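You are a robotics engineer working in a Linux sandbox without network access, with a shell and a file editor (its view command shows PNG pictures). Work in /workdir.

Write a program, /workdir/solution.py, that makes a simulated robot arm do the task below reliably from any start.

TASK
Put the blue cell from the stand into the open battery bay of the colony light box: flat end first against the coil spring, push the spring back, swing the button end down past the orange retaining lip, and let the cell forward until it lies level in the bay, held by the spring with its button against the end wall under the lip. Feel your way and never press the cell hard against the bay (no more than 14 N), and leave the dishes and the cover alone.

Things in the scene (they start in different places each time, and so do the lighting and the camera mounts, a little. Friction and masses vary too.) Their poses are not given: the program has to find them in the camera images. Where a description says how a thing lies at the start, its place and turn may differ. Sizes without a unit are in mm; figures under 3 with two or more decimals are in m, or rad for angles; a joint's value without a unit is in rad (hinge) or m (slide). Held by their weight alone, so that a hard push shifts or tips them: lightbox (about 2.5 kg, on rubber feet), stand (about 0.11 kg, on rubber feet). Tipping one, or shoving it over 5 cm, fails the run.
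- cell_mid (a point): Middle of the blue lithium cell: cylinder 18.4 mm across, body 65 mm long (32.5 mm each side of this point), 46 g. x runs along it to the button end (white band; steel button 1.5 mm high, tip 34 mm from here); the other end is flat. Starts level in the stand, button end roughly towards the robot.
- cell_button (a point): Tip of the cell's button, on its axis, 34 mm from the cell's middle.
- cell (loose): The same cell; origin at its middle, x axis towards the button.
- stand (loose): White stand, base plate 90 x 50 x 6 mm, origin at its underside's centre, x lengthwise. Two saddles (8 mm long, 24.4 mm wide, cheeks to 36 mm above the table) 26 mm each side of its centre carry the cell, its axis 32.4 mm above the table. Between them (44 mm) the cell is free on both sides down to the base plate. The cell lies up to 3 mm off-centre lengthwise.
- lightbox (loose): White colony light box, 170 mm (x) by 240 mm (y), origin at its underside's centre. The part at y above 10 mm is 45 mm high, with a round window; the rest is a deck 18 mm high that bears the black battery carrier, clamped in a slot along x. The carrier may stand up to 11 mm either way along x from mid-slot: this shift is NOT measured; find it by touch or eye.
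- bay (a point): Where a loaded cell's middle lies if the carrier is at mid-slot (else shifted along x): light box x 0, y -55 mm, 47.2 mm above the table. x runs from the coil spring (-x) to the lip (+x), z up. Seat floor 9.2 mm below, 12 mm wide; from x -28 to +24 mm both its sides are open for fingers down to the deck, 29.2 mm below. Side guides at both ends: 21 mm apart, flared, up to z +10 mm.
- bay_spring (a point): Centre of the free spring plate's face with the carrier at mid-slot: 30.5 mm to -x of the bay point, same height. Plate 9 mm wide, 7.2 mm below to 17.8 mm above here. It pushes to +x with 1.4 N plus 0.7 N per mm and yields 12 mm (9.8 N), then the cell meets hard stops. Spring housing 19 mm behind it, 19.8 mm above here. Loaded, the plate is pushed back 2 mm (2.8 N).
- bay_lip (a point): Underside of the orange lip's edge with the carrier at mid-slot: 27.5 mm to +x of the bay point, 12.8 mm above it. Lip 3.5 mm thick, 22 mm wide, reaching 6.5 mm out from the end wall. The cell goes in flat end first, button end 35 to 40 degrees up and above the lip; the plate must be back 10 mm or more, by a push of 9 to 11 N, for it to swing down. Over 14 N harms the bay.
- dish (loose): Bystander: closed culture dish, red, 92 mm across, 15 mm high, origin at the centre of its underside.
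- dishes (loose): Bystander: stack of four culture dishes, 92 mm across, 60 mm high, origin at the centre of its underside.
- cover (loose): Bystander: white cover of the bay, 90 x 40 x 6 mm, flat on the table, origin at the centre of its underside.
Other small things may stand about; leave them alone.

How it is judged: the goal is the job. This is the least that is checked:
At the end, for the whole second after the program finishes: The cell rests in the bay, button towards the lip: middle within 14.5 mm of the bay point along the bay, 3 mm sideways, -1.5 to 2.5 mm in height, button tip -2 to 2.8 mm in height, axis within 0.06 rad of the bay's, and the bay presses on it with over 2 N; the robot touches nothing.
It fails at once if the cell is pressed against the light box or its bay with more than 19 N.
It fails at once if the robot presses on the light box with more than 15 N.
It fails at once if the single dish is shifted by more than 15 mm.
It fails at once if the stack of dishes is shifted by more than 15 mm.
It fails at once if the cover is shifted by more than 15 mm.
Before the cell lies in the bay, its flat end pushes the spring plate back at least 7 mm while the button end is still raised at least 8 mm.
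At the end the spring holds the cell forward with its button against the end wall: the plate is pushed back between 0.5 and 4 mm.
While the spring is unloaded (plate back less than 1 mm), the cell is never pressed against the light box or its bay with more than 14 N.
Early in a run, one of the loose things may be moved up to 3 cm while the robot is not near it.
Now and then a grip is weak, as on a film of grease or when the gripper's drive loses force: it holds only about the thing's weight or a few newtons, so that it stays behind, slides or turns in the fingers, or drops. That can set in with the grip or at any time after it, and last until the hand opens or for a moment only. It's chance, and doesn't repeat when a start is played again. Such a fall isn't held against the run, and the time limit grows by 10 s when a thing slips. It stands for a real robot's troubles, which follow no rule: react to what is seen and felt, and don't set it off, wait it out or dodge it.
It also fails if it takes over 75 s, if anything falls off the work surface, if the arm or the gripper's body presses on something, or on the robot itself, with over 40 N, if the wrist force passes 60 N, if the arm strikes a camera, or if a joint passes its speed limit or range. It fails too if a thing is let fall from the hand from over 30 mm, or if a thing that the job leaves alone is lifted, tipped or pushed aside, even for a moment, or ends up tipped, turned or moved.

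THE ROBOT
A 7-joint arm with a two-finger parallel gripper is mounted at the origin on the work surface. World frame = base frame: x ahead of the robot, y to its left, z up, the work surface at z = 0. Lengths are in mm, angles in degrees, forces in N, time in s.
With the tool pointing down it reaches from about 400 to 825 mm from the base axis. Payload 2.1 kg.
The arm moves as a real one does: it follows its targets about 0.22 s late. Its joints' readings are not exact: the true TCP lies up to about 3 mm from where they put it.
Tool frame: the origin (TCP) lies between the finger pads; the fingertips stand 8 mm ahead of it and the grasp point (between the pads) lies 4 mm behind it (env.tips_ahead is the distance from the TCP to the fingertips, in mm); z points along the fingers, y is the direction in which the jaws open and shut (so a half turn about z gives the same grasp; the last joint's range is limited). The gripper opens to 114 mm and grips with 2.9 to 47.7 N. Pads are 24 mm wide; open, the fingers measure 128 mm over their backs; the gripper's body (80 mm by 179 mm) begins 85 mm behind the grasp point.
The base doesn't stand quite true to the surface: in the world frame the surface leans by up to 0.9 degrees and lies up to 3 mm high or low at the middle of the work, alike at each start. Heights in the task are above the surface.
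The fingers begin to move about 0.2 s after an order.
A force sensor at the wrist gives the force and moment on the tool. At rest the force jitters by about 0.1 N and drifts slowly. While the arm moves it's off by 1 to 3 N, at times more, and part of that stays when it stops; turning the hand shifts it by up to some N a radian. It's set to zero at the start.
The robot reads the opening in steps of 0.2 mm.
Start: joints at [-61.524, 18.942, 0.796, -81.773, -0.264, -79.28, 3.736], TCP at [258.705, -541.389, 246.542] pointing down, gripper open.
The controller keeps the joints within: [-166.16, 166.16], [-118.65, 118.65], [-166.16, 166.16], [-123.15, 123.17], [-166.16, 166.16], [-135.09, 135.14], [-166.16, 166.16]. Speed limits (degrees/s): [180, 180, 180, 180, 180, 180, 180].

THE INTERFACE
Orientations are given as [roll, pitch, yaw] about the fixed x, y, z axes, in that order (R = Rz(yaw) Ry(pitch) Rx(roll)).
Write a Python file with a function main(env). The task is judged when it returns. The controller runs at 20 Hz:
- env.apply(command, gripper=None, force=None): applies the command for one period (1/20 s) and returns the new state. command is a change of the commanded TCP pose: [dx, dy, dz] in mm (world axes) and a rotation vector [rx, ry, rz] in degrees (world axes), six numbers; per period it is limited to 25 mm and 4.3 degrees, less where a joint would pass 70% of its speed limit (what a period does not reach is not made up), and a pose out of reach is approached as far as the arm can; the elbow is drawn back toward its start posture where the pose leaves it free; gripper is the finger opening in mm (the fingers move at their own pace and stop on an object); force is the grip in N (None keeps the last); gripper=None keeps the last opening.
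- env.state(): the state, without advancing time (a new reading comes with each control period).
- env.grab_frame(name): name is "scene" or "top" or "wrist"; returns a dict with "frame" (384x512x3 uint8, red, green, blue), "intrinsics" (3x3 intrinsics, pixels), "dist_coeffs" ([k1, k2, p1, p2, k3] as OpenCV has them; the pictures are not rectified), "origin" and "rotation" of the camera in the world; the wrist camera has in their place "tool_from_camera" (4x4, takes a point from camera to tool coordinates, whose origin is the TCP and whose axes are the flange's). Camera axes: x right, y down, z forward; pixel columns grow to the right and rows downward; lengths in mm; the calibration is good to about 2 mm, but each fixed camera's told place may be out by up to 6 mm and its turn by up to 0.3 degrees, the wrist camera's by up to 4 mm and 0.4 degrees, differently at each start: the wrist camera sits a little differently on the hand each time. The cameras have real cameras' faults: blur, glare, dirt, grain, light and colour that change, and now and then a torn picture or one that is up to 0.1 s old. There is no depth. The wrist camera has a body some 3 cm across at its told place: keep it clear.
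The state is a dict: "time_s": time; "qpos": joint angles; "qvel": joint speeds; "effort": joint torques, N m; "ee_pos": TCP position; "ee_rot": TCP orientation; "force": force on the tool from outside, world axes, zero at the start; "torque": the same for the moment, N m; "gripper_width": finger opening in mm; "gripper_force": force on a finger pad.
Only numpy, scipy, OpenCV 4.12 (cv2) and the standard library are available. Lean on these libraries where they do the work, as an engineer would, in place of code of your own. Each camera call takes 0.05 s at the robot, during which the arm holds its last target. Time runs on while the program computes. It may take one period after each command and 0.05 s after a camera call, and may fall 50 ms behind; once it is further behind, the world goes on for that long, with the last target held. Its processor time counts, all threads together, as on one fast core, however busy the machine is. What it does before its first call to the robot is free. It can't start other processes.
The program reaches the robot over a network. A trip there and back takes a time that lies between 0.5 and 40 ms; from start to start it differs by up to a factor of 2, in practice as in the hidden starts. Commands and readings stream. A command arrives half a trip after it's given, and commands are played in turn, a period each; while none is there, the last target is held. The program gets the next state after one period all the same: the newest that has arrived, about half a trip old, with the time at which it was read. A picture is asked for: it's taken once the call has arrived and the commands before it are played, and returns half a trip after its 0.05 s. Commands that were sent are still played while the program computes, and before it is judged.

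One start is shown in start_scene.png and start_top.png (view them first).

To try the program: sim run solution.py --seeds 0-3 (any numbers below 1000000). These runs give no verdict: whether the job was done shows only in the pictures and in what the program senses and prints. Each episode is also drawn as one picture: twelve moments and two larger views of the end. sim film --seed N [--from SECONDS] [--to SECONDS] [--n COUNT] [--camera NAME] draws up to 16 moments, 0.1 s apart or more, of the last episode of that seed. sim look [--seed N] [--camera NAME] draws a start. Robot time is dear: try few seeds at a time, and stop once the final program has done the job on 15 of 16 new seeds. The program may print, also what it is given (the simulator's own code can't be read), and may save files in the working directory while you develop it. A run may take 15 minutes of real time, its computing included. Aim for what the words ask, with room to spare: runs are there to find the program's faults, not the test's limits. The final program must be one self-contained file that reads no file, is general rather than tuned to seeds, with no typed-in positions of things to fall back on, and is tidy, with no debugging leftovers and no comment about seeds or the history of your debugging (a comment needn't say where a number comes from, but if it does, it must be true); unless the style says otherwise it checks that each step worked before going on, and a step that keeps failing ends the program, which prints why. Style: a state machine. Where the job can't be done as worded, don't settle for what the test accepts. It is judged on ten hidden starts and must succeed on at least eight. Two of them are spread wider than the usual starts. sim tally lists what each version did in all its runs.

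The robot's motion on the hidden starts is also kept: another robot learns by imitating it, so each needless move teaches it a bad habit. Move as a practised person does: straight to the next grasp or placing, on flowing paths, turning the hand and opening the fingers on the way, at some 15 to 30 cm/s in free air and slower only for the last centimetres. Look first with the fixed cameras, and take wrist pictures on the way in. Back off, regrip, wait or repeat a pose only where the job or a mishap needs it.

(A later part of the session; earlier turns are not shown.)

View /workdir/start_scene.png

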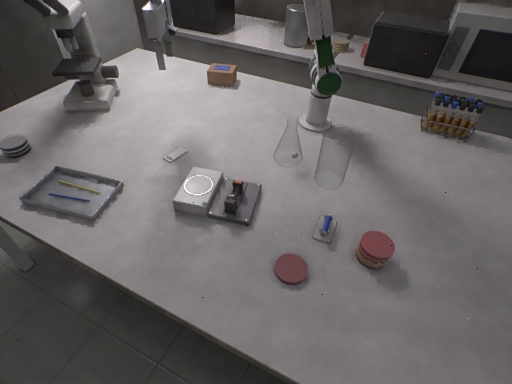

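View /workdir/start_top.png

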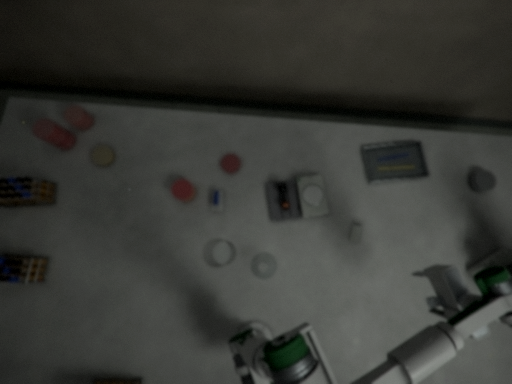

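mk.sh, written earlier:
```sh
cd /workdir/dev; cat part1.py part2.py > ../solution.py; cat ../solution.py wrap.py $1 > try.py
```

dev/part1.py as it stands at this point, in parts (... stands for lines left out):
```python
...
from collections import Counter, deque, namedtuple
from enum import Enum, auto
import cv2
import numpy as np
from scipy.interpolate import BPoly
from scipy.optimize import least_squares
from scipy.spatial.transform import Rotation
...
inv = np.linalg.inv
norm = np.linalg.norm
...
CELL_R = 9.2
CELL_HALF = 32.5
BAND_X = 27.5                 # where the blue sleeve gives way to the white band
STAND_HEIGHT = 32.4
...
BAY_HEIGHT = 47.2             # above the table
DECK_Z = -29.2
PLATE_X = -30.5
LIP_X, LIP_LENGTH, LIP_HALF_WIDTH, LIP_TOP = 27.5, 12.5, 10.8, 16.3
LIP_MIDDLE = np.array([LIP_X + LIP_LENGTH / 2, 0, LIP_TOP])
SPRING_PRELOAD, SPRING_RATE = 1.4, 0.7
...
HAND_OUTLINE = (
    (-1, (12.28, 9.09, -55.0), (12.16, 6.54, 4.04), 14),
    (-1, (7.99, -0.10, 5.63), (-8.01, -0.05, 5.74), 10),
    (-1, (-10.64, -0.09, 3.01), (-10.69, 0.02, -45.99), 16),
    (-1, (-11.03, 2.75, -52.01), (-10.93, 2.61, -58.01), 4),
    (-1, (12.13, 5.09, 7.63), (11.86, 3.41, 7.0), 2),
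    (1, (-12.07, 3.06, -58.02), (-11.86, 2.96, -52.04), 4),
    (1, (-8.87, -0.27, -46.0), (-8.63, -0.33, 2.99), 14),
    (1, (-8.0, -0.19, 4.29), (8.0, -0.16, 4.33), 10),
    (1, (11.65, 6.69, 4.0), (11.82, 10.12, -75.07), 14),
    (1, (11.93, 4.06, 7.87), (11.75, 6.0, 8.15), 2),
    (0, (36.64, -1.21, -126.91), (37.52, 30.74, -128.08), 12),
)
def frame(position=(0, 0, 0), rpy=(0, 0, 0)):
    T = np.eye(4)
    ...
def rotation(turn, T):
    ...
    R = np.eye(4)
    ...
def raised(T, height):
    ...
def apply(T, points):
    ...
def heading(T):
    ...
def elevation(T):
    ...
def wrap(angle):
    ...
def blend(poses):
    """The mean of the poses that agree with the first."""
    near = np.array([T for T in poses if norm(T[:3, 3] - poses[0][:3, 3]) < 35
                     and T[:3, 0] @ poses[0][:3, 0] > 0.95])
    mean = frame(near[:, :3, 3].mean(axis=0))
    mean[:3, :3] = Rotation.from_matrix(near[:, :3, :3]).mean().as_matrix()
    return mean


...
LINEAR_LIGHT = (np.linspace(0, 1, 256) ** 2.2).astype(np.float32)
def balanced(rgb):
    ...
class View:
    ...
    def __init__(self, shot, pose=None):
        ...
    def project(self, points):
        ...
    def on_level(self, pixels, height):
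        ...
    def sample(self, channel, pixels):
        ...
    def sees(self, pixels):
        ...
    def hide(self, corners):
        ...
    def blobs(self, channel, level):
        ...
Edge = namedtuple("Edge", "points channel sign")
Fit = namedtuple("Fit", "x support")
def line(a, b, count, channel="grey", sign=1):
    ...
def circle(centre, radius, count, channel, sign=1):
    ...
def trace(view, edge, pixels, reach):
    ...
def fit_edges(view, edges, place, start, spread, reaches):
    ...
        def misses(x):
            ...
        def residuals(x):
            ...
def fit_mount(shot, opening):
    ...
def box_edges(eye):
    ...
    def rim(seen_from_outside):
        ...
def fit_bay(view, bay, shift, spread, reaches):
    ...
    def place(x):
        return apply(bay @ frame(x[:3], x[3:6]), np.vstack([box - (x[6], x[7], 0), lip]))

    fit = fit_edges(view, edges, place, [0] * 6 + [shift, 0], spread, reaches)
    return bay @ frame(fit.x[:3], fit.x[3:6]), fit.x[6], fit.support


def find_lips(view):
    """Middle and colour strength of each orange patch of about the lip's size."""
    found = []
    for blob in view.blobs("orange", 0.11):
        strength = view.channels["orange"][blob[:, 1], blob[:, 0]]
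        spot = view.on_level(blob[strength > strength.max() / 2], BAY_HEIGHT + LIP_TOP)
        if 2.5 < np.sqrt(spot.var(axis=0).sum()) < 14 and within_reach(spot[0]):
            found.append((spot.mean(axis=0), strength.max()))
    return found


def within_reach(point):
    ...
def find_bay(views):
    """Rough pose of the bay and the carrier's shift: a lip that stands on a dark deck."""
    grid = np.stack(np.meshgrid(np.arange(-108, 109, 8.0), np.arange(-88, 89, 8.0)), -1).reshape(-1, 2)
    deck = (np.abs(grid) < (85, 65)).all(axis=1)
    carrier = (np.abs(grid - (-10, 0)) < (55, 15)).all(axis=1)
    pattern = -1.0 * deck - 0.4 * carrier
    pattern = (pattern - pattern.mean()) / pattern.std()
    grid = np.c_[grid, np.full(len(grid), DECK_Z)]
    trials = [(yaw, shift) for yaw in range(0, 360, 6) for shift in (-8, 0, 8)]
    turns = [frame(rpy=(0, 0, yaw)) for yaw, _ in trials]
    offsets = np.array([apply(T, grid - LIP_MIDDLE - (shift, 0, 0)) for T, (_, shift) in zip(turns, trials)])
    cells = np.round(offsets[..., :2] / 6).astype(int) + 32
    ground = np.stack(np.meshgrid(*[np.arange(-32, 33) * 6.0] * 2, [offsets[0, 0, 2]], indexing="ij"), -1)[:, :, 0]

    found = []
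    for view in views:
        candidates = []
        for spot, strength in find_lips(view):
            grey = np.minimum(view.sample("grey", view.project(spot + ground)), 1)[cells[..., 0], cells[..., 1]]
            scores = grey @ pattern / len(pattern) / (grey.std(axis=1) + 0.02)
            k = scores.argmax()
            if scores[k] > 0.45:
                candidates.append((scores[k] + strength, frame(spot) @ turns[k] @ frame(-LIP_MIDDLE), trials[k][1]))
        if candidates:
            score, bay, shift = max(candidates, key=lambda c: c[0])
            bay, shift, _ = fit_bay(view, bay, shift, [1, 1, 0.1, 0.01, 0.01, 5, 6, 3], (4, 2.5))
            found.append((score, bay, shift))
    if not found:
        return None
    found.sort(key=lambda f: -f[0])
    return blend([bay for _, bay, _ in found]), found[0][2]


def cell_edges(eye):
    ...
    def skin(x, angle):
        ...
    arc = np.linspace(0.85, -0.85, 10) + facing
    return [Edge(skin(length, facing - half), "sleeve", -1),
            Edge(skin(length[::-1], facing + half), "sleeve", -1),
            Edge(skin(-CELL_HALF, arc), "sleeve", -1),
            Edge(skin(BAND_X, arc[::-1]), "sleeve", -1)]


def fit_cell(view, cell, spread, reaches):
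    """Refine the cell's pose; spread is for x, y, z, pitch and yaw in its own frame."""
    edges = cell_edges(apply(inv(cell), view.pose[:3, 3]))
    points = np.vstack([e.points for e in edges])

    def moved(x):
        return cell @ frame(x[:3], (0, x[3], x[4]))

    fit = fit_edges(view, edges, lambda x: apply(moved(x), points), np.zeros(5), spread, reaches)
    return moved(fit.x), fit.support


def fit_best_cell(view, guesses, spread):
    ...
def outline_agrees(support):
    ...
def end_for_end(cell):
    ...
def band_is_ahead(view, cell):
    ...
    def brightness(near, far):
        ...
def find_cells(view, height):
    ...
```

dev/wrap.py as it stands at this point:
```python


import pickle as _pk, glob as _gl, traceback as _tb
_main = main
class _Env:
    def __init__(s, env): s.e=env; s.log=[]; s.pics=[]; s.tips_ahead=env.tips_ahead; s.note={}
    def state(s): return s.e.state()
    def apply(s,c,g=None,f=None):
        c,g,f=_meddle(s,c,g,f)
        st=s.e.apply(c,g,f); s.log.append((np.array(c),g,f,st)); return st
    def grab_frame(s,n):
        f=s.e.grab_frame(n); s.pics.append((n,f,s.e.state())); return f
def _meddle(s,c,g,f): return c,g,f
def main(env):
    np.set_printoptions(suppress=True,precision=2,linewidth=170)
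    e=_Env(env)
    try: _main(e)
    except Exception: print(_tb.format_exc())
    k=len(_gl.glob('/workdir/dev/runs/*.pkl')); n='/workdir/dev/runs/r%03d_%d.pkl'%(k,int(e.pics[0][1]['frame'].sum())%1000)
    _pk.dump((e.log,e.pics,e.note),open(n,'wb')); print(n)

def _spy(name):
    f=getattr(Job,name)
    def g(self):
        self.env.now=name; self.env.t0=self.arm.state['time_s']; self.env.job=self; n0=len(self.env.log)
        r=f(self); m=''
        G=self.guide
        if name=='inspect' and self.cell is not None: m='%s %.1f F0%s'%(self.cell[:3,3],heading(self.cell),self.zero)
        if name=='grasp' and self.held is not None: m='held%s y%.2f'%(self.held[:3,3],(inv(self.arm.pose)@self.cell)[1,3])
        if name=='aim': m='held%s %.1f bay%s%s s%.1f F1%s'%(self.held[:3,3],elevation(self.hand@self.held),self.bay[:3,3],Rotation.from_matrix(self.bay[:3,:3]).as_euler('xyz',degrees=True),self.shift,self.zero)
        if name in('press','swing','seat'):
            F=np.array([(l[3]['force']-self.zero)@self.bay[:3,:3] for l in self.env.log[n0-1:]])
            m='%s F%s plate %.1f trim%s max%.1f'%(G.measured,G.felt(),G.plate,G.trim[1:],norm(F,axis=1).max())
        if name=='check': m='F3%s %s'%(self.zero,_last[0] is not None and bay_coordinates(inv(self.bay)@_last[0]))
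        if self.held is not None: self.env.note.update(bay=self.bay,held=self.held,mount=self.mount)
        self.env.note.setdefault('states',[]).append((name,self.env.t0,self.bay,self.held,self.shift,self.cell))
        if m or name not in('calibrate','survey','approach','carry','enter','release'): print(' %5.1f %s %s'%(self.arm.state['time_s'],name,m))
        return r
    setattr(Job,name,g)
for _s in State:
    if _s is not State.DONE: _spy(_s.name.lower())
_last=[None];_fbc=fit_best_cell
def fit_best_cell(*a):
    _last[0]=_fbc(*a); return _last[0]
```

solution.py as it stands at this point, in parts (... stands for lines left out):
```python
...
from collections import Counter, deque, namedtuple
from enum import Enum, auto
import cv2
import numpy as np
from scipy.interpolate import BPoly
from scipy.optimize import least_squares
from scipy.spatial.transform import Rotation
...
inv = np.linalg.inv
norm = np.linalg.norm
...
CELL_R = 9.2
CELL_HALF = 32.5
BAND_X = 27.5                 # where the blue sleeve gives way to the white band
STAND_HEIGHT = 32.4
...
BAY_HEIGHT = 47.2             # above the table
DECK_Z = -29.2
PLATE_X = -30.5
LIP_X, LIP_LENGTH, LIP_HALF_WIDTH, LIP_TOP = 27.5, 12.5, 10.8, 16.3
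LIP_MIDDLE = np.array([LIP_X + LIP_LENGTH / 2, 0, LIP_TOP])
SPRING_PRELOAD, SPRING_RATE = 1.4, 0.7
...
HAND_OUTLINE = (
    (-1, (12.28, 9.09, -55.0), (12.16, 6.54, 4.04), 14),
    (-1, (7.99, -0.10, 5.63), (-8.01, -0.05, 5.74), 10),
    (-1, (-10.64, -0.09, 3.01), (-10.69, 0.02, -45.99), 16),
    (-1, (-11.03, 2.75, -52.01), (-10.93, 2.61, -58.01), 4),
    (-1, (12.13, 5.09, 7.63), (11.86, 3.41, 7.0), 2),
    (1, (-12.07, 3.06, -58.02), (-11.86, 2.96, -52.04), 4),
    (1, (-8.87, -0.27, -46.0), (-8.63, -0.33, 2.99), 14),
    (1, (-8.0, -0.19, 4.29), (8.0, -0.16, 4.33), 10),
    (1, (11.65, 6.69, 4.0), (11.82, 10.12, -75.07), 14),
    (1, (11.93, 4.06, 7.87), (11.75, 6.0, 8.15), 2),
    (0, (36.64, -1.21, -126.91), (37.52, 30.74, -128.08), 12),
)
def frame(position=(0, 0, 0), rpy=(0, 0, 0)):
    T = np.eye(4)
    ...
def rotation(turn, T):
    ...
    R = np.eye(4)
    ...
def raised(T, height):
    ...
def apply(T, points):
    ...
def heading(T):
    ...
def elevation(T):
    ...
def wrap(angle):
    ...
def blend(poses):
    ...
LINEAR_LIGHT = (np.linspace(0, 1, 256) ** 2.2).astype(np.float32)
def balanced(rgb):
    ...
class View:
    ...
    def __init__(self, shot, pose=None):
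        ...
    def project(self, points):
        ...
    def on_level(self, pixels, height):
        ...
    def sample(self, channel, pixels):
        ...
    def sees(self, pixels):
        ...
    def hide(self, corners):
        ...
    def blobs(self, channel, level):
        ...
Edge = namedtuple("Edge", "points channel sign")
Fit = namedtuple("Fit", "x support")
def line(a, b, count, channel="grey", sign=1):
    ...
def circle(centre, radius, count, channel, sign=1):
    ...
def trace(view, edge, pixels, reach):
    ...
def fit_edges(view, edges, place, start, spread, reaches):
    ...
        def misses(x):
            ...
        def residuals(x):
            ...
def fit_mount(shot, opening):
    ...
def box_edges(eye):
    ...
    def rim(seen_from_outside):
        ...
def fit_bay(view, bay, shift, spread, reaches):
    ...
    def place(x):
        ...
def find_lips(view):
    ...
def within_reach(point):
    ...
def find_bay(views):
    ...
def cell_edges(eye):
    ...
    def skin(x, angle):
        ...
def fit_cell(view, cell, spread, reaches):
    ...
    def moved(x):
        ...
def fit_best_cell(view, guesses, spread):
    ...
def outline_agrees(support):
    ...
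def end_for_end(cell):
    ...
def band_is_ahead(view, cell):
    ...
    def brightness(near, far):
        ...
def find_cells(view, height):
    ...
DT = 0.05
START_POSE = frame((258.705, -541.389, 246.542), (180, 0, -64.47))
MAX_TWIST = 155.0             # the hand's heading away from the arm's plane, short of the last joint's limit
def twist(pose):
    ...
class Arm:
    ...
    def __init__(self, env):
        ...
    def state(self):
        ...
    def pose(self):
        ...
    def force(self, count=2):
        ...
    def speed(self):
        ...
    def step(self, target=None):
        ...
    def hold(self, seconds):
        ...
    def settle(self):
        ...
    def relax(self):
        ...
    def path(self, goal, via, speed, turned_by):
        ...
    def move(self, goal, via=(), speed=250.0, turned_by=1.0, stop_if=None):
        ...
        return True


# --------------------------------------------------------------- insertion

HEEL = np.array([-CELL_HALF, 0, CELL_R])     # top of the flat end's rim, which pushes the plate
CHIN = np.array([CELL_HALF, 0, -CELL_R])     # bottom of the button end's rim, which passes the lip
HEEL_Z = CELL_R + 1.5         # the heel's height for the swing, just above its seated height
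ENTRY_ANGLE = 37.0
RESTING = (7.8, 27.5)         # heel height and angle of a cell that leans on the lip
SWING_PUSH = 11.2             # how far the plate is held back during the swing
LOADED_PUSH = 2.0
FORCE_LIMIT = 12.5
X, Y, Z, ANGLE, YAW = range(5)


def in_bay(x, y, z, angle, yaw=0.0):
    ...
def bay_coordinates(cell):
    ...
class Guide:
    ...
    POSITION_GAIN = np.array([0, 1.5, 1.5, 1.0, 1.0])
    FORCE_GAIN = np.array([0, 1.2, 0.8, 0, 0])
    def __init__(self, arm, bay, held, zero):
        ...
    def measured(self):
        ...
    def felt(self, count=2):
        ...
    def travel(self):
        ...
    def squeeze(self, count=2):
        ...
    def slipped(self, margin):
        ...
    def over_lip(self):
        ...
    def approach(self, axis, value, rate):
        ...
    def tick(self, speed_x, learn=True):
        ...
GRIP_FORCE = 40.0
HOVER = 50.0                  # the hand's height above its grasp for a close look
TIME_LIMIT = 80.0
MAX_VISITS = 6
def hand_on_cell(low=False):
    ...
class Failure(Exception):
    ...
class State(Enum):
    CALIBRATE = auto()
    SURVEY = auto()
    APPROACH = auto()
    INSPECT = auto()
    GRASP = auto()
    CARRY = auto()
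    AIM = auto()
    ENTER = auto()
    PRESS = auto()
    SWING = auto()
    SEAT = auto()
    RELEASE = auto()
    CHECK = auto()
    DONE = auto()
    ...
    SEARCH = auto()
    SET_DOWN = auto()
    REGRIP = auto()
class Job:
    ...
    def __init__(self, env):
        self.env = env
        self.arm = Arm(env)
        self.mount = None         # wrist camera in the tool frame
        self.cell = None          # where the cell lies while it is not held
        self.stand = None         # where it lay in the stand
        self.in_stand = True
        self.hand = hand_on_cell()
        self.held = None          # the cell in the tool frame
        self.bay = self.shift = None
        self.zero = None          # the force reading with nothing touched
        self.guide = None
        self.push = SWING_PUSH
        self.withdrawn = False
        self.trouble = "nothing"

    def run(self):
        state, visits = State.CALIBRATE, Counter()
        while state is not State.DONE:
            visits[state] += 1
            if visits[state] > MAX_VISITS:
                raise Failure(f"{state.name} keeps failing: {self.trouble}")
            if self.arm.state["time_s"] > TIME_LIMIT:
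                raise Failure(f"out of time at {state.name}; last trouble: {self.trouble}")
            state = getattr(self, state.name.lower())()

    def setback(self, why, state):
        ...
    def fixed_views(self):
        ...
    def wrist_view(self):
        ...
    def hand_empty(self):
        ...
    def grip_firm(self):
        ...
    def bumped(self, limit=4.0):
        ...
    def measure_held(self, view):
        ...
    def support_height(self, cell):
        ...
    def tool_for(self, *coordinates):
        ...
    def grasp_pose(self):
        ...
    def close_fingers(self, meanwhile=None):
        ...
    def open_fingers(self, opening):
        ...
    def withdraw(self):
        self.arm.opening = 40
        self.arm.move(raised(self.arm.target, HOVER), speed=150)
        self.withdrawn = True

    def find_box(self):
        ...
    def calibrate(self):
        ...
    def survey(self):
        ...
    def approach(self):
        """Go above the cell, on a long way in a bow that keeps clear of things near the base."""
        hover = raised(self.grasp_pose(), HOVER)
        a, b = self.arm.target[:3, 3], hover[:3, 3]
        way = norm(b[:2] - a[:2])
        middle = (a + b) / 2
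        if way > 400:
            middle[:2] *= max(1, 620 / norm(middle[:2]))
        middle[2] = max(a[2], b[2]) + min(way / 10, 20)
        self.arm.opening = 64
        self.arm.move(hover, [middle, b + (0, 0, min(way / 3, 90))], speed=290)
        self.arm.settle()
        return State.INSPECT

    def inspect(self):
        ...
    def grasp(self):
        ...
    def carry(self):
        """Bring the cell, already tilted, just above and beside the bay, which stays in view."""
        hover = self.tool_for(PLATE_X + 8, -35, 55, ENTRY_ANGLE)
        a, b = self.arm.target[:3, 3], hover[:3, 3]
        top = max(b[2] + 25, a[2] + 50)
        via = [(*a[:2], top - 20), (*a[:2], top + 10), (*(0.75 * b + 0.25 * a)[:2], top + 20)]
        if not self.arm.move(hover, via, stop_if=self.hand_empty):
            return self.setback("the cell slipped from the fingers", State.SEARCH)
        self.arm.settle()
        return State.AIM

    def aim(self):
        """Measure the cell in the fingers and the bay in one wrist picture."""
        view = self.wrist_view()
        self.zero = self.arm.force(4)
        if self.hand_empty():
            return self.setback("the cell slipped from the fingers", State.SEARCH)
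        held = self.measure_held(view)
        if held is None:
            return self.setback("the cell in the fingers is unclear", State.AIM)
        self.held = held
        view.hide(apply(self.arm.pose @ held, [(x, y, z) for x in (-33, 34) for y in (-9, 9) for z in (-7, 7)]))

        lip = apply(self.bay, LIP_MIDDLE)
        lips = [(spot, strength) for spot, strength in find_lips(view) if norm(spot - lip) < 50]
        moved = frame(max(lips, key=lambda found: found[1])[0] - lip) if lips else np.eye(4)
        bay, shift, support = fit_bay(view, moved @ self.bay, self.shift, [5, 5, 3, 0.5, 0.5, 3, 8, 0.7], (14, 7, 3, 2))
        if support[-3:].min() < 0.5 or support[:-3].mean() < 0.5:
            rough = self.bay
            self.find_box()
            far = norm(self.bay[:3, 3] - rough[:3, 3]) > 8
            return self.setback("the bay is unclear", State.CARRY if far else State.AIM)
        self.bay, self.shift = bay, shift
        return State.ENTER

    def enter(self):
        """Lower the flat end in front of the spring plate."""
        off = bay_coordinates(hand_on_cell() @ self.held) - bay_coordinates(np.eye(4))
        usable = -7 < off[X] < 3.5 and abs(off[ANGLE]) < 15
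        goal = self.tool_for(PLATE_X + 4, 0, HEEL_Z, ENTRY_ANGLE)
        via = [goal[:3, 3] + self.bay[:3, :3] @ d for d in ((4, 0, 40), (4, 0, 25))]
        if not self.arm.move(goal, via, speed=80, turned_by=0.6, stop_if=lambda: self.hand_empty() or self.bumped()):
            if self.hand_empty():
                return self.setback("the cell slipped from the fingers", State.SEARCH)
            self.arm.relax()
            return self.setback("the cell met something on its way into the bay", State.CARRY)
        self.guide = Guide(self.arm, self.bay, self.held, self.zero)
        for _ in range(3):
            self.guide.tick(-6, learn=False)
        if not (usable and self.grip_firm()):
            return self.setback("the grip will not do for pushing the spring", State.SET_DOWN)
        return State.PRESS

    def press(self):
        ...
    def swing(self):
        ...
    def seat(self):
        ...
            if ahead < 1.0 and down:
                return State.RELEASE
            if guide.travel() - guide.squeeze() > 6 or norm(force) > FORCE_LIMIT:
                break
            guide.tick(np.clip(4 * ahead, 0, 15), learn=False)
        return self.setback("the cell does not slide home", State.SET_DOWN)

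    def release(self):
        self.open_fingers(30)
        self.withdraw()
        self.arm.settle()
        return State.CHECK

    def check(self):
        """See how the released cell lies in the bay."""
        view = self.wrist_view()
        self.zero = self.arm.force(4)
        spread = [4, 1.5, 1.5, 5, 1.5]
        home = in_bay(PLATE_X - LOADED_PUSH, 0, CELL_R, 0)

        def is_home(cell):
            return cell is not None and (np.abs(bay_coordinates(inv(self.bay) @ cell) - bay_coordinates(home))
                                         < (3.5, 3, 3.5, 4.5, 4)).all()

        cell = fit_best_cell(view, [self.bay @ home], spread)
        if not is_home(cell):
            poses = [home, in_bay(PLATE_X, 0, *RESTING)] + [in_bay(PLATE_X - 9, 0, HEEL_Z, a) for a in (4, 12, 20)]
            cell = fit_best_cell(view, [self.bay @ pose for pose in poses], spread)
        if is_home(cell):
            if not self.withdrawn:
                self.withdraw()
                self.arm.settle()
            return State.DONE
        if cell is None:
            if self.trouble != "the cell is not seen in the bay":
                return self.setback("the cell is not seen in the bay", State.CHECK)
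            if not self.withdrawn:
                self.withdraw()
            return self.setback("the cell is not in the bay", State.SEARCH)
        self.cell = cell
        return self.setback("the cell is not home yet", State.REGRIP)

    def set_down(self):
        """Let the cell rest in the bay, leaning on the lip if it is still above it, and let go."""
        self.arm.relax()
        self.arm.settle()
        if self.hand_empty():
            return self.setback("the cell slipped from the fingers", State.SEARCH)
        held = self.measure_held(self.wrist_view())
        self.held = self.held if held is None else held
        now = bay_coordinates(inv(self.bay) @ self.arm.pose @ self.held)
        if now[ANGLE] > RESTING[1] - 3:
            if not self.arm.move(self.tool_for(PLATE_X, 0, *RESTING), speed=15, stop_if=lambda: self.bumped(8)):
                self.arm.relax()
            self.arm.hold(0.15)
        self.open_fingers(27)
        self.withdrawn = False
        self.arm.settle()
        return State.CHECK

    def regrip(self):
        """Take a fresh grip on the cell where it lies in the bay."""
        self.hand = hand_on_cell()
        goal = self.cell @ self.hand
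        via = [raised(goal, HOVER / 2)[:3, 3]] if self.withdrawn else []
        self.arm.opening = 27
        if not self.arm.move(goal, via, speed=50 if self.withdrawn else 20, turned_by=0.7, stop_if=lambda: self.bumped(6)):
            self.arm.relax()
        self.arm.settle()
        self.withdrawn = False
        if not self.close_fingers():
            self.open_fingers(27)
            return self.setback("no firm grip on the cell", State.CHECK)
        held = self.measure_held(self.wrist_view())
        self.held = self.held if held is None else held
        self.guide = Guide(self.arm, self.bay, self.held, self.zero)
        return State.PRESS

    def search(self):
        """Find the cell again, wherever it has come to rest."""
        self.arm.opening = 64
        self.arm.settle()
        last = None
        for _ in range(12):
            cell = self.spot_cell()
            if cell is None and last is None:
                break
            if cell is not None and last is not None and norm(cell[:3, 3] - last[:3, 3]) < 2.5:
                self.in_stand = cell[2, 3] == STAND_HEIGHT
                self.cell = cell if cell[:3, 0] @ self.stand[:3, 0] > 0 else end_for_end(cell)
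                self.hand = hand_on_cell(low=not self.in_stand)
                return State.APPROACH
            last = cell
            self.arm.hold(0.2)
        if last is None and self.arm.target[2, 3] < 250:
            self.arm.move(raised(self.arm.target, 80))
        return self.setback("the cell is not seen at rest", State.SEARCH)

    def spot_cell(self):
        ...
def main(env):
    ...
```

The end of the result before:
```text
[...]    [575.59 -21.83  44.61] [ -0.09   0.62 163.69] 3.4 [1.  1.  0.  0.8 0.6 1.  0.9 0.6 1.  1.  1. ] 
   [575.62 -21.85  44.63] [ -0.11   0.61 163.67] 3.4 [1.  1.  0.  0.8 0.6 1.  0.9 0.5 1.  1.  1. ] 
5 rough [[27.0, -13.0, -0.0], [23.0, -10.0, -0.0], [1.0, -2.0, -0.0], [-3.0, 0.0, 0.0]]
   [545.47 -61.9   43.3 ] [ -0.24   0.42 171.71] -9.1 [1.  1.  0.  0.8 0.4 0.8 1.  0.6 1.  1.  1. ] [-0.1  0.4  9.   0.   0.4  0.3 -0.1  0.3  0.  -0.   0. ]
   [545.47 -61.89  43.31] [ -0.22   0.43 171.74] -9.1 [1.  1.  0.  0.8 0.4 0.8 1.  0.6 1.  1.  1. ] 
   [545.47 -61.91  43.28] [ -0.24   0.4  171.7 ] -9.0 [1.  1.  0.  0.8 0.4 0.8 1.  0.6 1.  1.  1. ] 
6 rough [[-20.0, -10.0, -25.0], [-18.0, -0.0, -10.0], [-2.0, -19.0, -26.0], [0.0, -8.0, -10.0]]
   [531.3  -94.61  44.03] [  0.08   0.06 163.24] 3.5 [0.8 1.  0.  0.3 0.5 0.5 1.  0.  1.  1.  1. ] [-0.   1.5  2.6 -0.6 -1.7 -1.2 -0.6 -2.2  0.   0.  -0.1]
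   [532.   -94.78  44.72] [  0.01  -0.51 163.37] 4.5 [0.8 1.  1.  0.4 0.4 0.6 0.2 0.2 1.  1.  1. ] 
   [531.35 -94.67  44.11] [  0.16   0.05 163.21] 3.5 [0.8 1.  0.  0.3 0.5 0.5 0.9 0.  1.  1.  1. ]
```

```bash
cd /workdir/dev; python3 - <<'E'
s=open('part1.py').read()
s=s.replace("poses[0][:3, 0] > 0.95])","poses[0][:3, 0] > 0.995])")
s=s.replace("[1, 1, 0.1, 0.01, 0.01, 5, 6, 3], (4, 2.5))","[1, 1, 0.1, 0.01, 0.01, 5, 6, 3], (5, 2.5))")
s=s.replace('''def find_lips''','''def bay_agrees(support):
    """The lip and most of the edges that stay clear in any light: two of the deck's, and the lamp."""
    return support[-3:].min() > 0.5 and np.median(support[[0, 1, 6]]) > 0.6 and support[:-3].mean() > 0.35


def find_lips''')
open('part1.py','w').write(s)

s=open('part2.py').read()
s=s.replace("HEEL_Z = CELL_R + 1.5 ","HEEL_Z = CELL_R + 2.2 ")
s=s.replace("RESTING = (7.8, 27.5)         # heel height and angle of a cell that leans on the lip","LEANING = (8.0, 27.0)         # heel height and angle of a cell that leans on the lip\nWEDGED_PUSH = 8.5             # how far the plate is back when the cell's end bears on the lip's edge")
s=s.replace("        self.withdrawn = False\n        self.trouble","        self.trouble")
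s=s.replace("        self.withdrawn = True\n","        self.arm.settle()\n")
s=s.replace('''self.shift, [5, 5, 3, 0.5, 0.5, 3, 8, 0.7], (14, 7, 3, 2))
        if support[-3:].min() < 0.5 or support[:-3].mean() < 0.5:''','''self.shift,
                                      [5, 5, 3, 0.4, 0.4, 3, 8, 0.7], (20, 12, 6, 3, 2))
        if not bay_agrees(support):''')
s=s.replace("goal = self.tool_for(PLATE_X + 4, 0,","goal = self.tool_for(PLATE_X + 3, 0,")
a=s.index('    def release(self)');b=s.index('    def search(self)')
s=s[:a]+'''    def release(self):
        self.open_fingers(30)
        self.withdraw()
        return State.CHECK

    def check(self):
        """See from above whether the cell is home, leans on the lip, or is wedged before it."""
        view = self.wrist_view()
        self.zero = self.arm.force(4)
        patch = view.project(apply(self.bay, [[LIP_MIDDLE + (x, y, 0) for x in (-3, 0) for y in (-4, 0, 4)]]))
        lip_covered = np.median(view.sample("orange", patch)) < 0.1
        guess = in_bay(PLATE_X, 0, *LEANING) if lip_covered else in_bay(PLATE_X - 5, 0, CELL_R, 0)
        cell, support = fit_cell(view, self.bay @ guess, [4, 1.5, 0.5, 0.5, 1.5], (10, 6, 3, 2), band=lip_covered)
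        if not outline_agrees(support):
            again = self.trouble == "the cell is not seen in the bay"
            return self.setback("the cell is not seen in the bay", State.SEARCH if again else State.CHECK)
        x, y, _, _, yaw = bay_coordinates(inv(self.bay) @ cell)
        if not lip_covered:
            if x > PLATE_X - LOADED_PUSH - 3.5 and abs(y) < 3 and abs(yaw) < 4:
                return State.DONE
            cell = self.bay @ in_bay(x, y, HEEL_Z, 6, yaw)
        self.cell = cell
        return self.setback("the cell is not home yet", State.REGRIP)

    def set_down(self):
        """Let the cell rest in the bay, so that the grip can be renewed."""
        guide = self.guide
        now = guide.measured
        self.arm.relax()
        if now[ANGLE] < 4:
            return State.RELEASE
        if guide.over_lip():
            now[X] = max(now[X], guide.plate - max(guide.squeeze(), 0))
            self.held = inv(self.arm.pose) @ self.bay @ in_bay(*now)
            if not self.arm.move(self.tool_for(guide.plate + 0.5, 0, *LEANING), speed=15,
                                 stop_if=lambda: guide.felt()[Z] > 4):
                self.arm.relax()
            self.arm.hold(0.15)
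            self.cell = self.bay @ in_bay(guide.plate + 0.5, 0, *LEANING)
        else:
            self.cell = self.bay @ in_bay(guide.plate - WEDGED_PUSH, *now[1:])
        self.open_fingers(27)
        return State.REGRIP

    def regrip(self):
        """Take a fresh grip on the cell where it lies in the bay."""
        self.hand = hand_on_cell()
        goal = self.cell @ self.hand
        height = self.arm.target[2, 3] - goal[2, 3]
        self.arm.opening = 27
        if not self.arm.move(goal, [raised(goal, height / 2)[:3, 3]], speed=40, turned_by=0.7,
                             stop_if=lambda: self.bumped(6)):
            self.arm.relax()
        self.arm.settle()
        if not self.close_fingers():
            return self.setback("no firm grip on the cell", State.RELEASE)
        held = self.measure_held(self.wrist_view())
        self.held = self.held if held is None else held
        self.guide = Guide(self.arm, self.bay, self.held, self.zero)
        return State.PRESS

'''+s[b:]
s=s.replace('''                self.in_stand = cell[2, 3] == STAND_HEIGHT
''','''                if self.lies_in_bay(cell):
                    self.arm.opening = 40
                    self.arm.move(raised(self.bay @ hand_on_cell(), HOVER), speed=150)
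                    self.arm.settle()
                    return State.CHECK
                self.in_stand = cell[2, 3] == STAND_HEIGHT
''')
s=s.replace('''    # Motions
''','''    def lies_in_bay(self, cell):
        local = inv(self.bay) @ cell
        return abs(local[0, 3]) < 14 and abs(local[1, 3]) < 5 and abs(local[1, 0]) < 0.12

    # Motions
''')
open('part2.py','w').write(s)
s=open('part1.py').read()
s=s.replace('''def fit_cell(view, cell, spread, reaches):''','''def fit_cell(view, cell, spread, reaches, band=True):''').replace('''    edges = cell_edges(apply(inv(cell), view.pose[:3, 3]))
''','''    edges = cell_edges(apply(inv(cell), view.pose[:3, 3]))[:4 if band else 3]
''')
open('part1.py','w').write(s)
s=open('wrap.py').read()
s=s.replace("_fbc=fit_best_cell\ndef fit_best_cell(*a):\n    _last[0]=_fbc(*a); return _last[0]","_fbc=fit_cell\ndef fit_cell(*a,**k):\n    r=_fbc(*a,**k); _last[:]=r; return r")
s=s.replace("m='F3%s %s'%(self.zero,_last[0] is not None and bay_coordinates(inv(self.bay)@_last[0]))","m='F3%s %s %s'%(self.zero,bay_coordinates(inv(self.bay)@_last[0]),_last[1])")
s=s.replace("if self.held is not None: self.env.note.update","if name=='aim' and r is State.ENTER: self.env.note.update")
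s=s.replace("self.shift,self.cell))","self.shift,self.cell,None if G is None else (G.measured,G.plate)))")
open('wrap.py','w').write(s)
E
sh mk.sh; cd ..; sim run dev/try.py --seeds 4,6-12
```

```text
seed 4: ran (22.62 s, 0.18 s of it while the program computed)
  peaks (forces smoothed over 0.04 s; joint_speed as a share of its limit): {'wrist_N': 10.04, 'joint_speed': 0.49}
  printed:
       4.4 inspect [412.64 236.06  30.15] -158.6 F0[ 1.37 -0.37 -0.12]
       5.8 grasp held[ 1.24  0.   -3.44] y0.01
       8.3 aim held[ 2.26 -0.34 -4.48] 0.1 bay[532.43 -94.7   45.58][ -0.43   0.48 163.12] s3.0 F1[ 1.12 -0.11 -0.73]
      11.3 press [-41.45   0.24  10.94  37.47  -0.07] F[8.32 0.3  0.13] plate -31.5 trim[ 0.06  0.17 -0.41  0.13] max8.5
      13.7 swing [-42.27  -0.17  11.91   0.8    0.25] F[ 9.77 -0.25  2.11] plate -31.5 trim[ 0.15  4.45 -1.19 -0.08] max10.4
      14.8 seat [-34.03  -0.19  11.88  -0.57   0.17] F[4.24 0.35 2.72] plate -31.5 trim[ 0.15  4.45 -1.19 -0.08] max10.2
    16.4 s: the cell is not seen in the bay; next CHECK
      16.4 check F3[ 0.3  -0.39 -0.23] [-31.41   1.43   9.09   0.05  -2.66] [0.46 0.38 0.9 ]
    16.4 s: the cell is not seen in the bay; next SEARCH
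      16.4 check F3[ 0.36 -0.44 -0.22] [-31.39   1.24   9.09   0.06  -2.45] [0.5  0.33 1.  ]
      17.5 search 
    17.5 s: the cell is not seen in the bay; next SEARCH
      17.5 check F3[ 0.72 -0.18 -0.04] [-31.25   1.53   9.08   0.05  -2.51] [0.42 0.46 1.  ]
      18.4 search 
    18.5 s: the cell is not seen in the bay; next SEARCH
      18.5 check F3[ 0.83 -0.24 -0.  ] [-31.23   1.69   9.09   0.05  -2.72] [0.38 0.46 1.  ]
      19.4 search 
    19.4 s: the cell is not seen in the bay; next SEARCH
      19.4 check F3[ 0.72 -0.22 -0.03] [-31.27   1.57   9.09   0.05  -2.59] [0.46 0.42 1.  ]
      20.4 search 
    20.4 s: the cell is not seen in the bay; next SEARCH
      20.4 check F3[ 0.7  -0.21  0.07] [-31.25   1.72   9.08   0.04  -2.58] [0.42 0.5  1.  ]
      21.3 search 
    Stopped: CHECK keeps failing: the cell is not seen in the bay
    /workdir/dev/runs/r009_76.pkl
seed 6: ran (18.99 s, 0.23 s of it while the program computed)
  peaks (forces smoothed over 0.04 s; joint_speed as a share of its limit): {'wrist_N': 11.19, 'joint_speed': 0.36}
  printed:
       5.0 inspect [492.55 238.74  30.34] -169.5 F0[-1.3  -0.22 -0.33]
       6.5 grasp held[ 2.36  0.   -3.85] y-0.27
       8.9 aim held[ 2.86 -0.   -4.67] -0.0 bay[533.11 -88.94  45.17][ -0.4    0.36 175.25] s11.3 F1[-1.36  0.02 -0.01]
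      11.9 press [-42.24   0.09  11.03  37.51  -0.02] F[ 8.42 -0.31  0.36] plate -32.3 trim[-0.12  0.19 -0.45 -0.01] max8.7
      14.3 swing [-43.02  -0.15  11.59   0.73  -0.02] F[ 9.6  -0.42  1.58] plate -32.3 trim[-1.17  4.41 -1.42  0.07] max11.4
      16.1 seat [-32.89  -0.06   9.26  -0.48  -0.13] F[ 2.47 -0.07  3.48] plate -32.3 trim[-1.17  4.41 -1.42  0.07] max9.8
    17.6 s: the cell is not seen in the bay; next CHECK
      17.6 check F3[-0.9   0.01 -0.32] [-31.9   -0.2    9.14  -0.     1.09] [0.04 0.83 0.6 ]
      17.7 check F3[-1.04  0.04 -0.34] [-32.28   0.21   9.14   0.03   0.18] [0.   0.96 1.  ]
    The cell is loaded.
    /workdir/dev/runs/r008_848.pkl
seed 7: ran (22.27 s, 0.2 s of it while the program computed)
  peaks (forces smoothed over 0.04 s; joint_speed as a share of its limit): {'wrist_N': 10.43, 'joint_speed': 0.43}
  printed:
       4.2 inspect [533.07 150.28  32.09] -162.5 F0[-0.92  0.34 -0.31]
       5.6 grasp held[ 2.52  0.   -3.86] y-0.05
       7.7 aim held[ 1.46 -0.12 -2.89] -0.0 bay[541.87 -56.95  44.4 ][ -0.14   0.59 169.35] s-3.8 F1[-0.11  0.39 -0.49]
      10.7 press [-41.39   0.12  10.92  37.52   0.02] F[ 8.27 -0.09 -0.14] plate -31.4 trim[ 0.02  0.04 -0.41 -0.07] max8.4
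      13.1 swing [-42.07  -0.23  11.38   0.74   0.16] F[ 9.72 -0.41  1.24] plate -31.4 trim[-0.3   4.31 -1.37  0.12] max11.2
      14.3 seat [-33.5   -0.25  10.94  -0.72   0.09] F[3.71 0.11 2.51] plate -31.4 trim[-0.3   4.31 -1.37  0.12] max9.9
    15.9 s: the cell is not seen in the bay; next CHECK
      15.9 check F3[-0.65  0.46 -0.23] [-32.32  -0.04   9.2   -0.01   0.27] [0.   0.96 0.6 ]
    16.0 s: the cell is not seen in the bay; next SEARCH
      16.0 check F3[-0.74  0.52 -0.2 ] [-32.4   -0.02   9.2   -0.01   0.2 ] [0.   0.96 0.6 ]
      17.0 search 
    17.1 s: the cell is not seen in the bay; next SEARCH
      17.1 check F3[-0.56  0.28 -0.26] [-32.58   0.3    9.19   0.     0.15] [0.   0.96 0.5 ]
      18.0 search 
    18.1 s: the cell is not seen in the bay; next SEARCH
      18.1 check F3[-0.68  0.38 -0.22] [-32.47  -0.05   9.2   -0.     0.31] [0.  1.  0.5]
      19.0 search 
    19.1 s: the cell is not seen in the bay; next SEARCH
      19.1 check F3[-0.68  0.19 -0.19] [-32.44  -0.08   9.2   -0.01   0.39] [0.  1.  0.5]
      20.0 search 
    20.0 s: the cell is not seen in the bay; next SEARCH
      20.0 check F3[-0.71  0.29 -0.33] [-32.5   -0.07   9.2   -0.     0.35] [0.   0.96 0.5 ]
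      21.0 search 
    Stopped: CHECK keeps failing: the cell is not seen in the bay
    /workdir/dev/runs/r010_534.pkl
seed 8: ran (11.82 s, 0.97 s of it while the program computed)
  peaks (forces smoothed over 0.04 s; joint_speed as a share of its limit): {'wrist_N': 1.22, 'joint_speed': 0.49}
  printed:
       5.0 inspect [469.79 219.34  31.72] 157.7 F0[0.98 0.2  0.05]
       6.4 grasp held[ 2.04  0.   -4.11] y0.34
    8.8 s: the bay is unclear; next AIM
       8.8 aim held[ 1.68 -0.19 -4.18] 0.0 bay[499.37 -12.48  47.2 ][   0.      0.   -168.36] s8.5 F1[ 2.02  0.29 -0.69]
    9.1 s: the bay is unclear; next AIM
       9.1 aim held[ 1.72 -0.18 -4.18] 0.1 bay[499.38 -12.38  47.2 ][   0.      0.   -168.42] s9.4 F1[ 2.06  0.26 -0.75]
    9.4 s: the bay is unclear; next AIM
       9.4 aim held[ 1.69 -0.18 -4.13] 0.1 bay[499.44 -12.44  47.2 ][   0.     0.  -168.1] s8.7 F1[ 2.1   0.23 -0.77]
    9.7 s: the bay is unclear; next AIM
       9.7 aim held[ 1.7  -0.17 -4.15] 0.1 bay[499.66 -12.42  47.2 ][   0.      0.   -168.45] s7.6 F1[ 2.05  0.22 -0.83]
    9.9 s: the bay is unclear; next AIM
       9.9 aim held[ 1.67 -0.2  -4.11] 0.1 bay[499.51 -12.55  47.2 ][   0.      0.   -168.58] s8.0 F1[ 2.18  0.21 -0.8 ]
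    10.2 s: the bay is unclear; next AIM
      10.2 aim held[ 1.68 -0.21 -4.14] 0.1 bay[499.35 -12.36  47.2 ][   0.      0.   -168.46] s8.1 F1[ 2.17  0.3  -0.81]
    Stopped: AIM keeps failing: the bay is unclear
    /workdir/dev/runs/r007_132.pkl
seed 9: ran (20.06 s, 0.2 s of it while the program computed)
  peaks (forces smoothed over 0.04 s; joint_speed as a share of its limit): {'wrist_N': 9.92, 'joint_speed': 0.51}
  printed:
    4.3 s: the cell's outline is unclear; next INSPECT
       4.3 inspect [436.21 207.89  32.4 ] 153.1 F0[-0.08  0.71 -0.27]
    4.3 s: the cell's outline is unclear; next SEARCH
       4.3 inspect [436.21 207.89  32.4 ] 153.1 F0[-0.13  0.74 -0.2 ]
       4.8 search 
    5.5 s: the cell's outline is unclear; next SEARCH
       5.5 inspect [435.4  204.88  32.4 ] 152.4 F0[-0.03  0.44 -0.17]
       6.0 search 
       6.5 inspect [435.18 205.22  30.73] 153.2 F0[-0.05  0.32 -0.34]
       8.0 grasp held[ 1.45  0.   -3.54] y-0.14
      10.4 aim held[ 1.08 -0.2  -3.03] -0.1 bay[ 464.27 -139.51   43.93][  -0.05    0.73 -168.61] s5.8 F1[-0.28  0.69 -1.06]
      13.5 press [-40.89  -0.08  11.09  37.52  -0.08] F[ 8.16 -1.4  -0.46] plate -31.3 trim[-0.77  0.01 -0.4   0.02] max8.4
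      15.9 swing [-42.75  -0.24  11.34   0.79  -0.37] F[9.75 0.52 0.71] plate -31.3 trim[-5.07  3.28 -1.28  0.13] max10.4
      17.2 seat [-33.9   -0.1   11.09  -0.49   0.19] F[ 4.03 -0.71  3.01] plate -31.3 trim[-5.07  3.28 -1.28  0.13] max9.8
      18.8 check F3[-0.45  0.77 -0.3 ] [-32.46  -0.22   9.01   0.01   0.11] [0.92 1.   1.  ]
    The cell is loaded.
    /workdir/dev/runs/r012_514.pkl
seed 10: ran (17.88 s, 0.17 s of it while the program computed)
  peaks (forces smoothed over 0.04 s; joint_speed as a share of its limit): {'wrist_N': 11.2, 'joint_speed': 0.34}
  printed:
       4.2 inspect [495.62 136.66  29.99] 176.0 F0[ 0.25 -0.58 -0.26]
       5.6 grasp held[ 1.78  0.   -3.62] y-0.23
       8.2 aim held[ 2.52 -0.24 -4.75] -0.0 bay[ 629.54 -227.49   43.59][ -0.03   0.65 166.34] s1.1 F1[-0.21 -0.33 -0.3 ]
      11.4 press [-43.11   0.09  11.    37.51  -0.01] F[ 8.29 -0.33 -0.09] plate -33.1 trim[-0.11  0.24 -0.43 -0.02] max8.5
      13.8 swing [-43.93  -0.21  11.6    0.79  -0.04] F[ 9.47 -0.58  1.8 ] plate -33.1 trim[-1.7   5.47 -1.42  0.07] max11.4
      15.0 seat [-35.7   -0.25  11.34  -0.68   0.03] F[ 3.4  -0.47  2.94] plate -33.1 trim[-1.7   5.47 -1.42  0.07] max9.6
      16.6 check F3[ 0.33 -0.58 -0.27] [-32.67   0.03   9.08  -0.01  -0.17] [0.33 1.   0.7 ]
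    The cell is loaded.
    /workdir/dev/runs/r011_718.pkl
seed 11: ran (11.12 s, 0.53 s of it while the program computed)
  peaks (forces smoothed over 0.04 s; joint_speed as a share of its limit): {'wrist_N': 1.64, 'joint_speed': 0.37}
  printed:
       4.4 inspect [630.06  87.63  29.52] -154.5 F0[0.35 0.2  0.08]
       5.9 grasp held[ 1.86  0.   -3.69] y0.20
    8.5 s: the bay is unclear; next AIM
       8.5 aim held[ 2.54 -0.36 -4.41] 0.1 bay[ 596.98 -136.63   47.2 ][ -0.     0.   162.69] s-6.0 F1[ 0.77 -0.17 -0.82]
    8.7 s: the bay is unclear; next AIM
       8.7 aim held[ 2.58 -0.41 -4.49] 0.2 bay[ 596.98 -136.63   47.2 ][ -0.     0.   162.69] s-6.0 F1[ 0.69 -0.07 -0.82]
    9.0 s: the bay is unclear; next AIM
       9.0 aim held[ 2.59 -0.41 -4.47] 0.3 bay[ 596.98 -136.63   47.2 ][ -0.     0.   162.69] s-6.0 F1[ 0.6  -0.17 -0.83]
    9.2 s: the bay is unclear; next AIM
       9.2 aim held[ 2.6  -0.41 -4.54] 0.4 bay[ 596.98 -136.63   47.2 ][ -0.     0.   162.69] s-6.0 F1[ 0.66 -0.18 -0.82]
    9.4 s: the bay is unclear; next AIM
       9.4 aim held[ 2.67 -0.42 -4.83] 0.5 bay[ 596.98 -136.63   47.2 ][ -0.     0.   162.69] s-6.0 F1[ 0.63 -0.2  -0.71]
    9.6 s: the bay is unclear; next AIM
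       9.6 aim held[ 2.58 -0.46 -4.58] 0.6 bay[ 596.98 -136.63   47.2 ][ -0.     0.   162.69] s-6.0 F1[ 0.67 -0.23 -0.63]
    Stopped: AIM keeps failing: the bay is unclear
    /workdir/dev/runs/r013_404.pkl
seed 12: ran (17.75 s, 0.17 s of it while the program computed)
  peaks (forces smoothed over 0.04 s; joint_speed as a share of its limit): {'wrist_N': 10.19, 'joint_speed': 0.41}
  printed:
       4.6 inspect [395.58 287.75  32.71] -157.2 F0[ 0.2  -0.06 -0.09]
       6.0 grasp held[ 1.15  0.   -3.42] y0.01
       8.3 aim held[ 0.09 -0.38 -2.  ] -0.0 bay[439.13  35.82  45.34][ -0.14   0.58 167.53] s-2.9 F1[-0.03 -0.02 -0.7 ]
      11.3 press [-41.57   0.14  11.06  37.5   -0.01] F[8.31 0.19 0.02] plate -31.6 trim[ 0.05  0.19 -0.44 -0.05] max8.4
      13.7 swing [-42.56  -0.31  11.85   0.86  -0.18] F[9.47 1.27 3.48] plate -31.6 trim[ 0.41  4.03 -1.17  0.33] max10.8
      14.8 seat [-34.48  -0.35  11.82  -0.52  -0.01] F[3.93 0.43 2.52] plate -31.6 trim[ 0.41  4.03 -1.17  0.33] max9.9
      16.4 check F3[ 0.12 -0.19  0.17] [-32.55  -0.92   9.12  -0.04   0.37] [1.   0.29 0.6 ]
    The cell is loaded.
    /workdir/dev/runs/r014_989.pkl
seed 4 drawn, picture: /workdir/pics/film_40_4.png
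seed 6 drawn, picture: /workdir/pics/film_40_6.png
seed 7 drawn, picture: /workdir/pics/film_40_7.png
seed 8 drawn, picture: /workdir/pics/film_40_8.png
seed 9 drawn, picture: /workdir/pics/film_40_9.png
seed 10 drawn, picture: /workdir/pics/film_40_10.png
seed 11 drawn, picture: /workdir/pics/film_40_11.png
seed 12 drawn, picture: /workdir/pics/film_40_12.png
8 run
```

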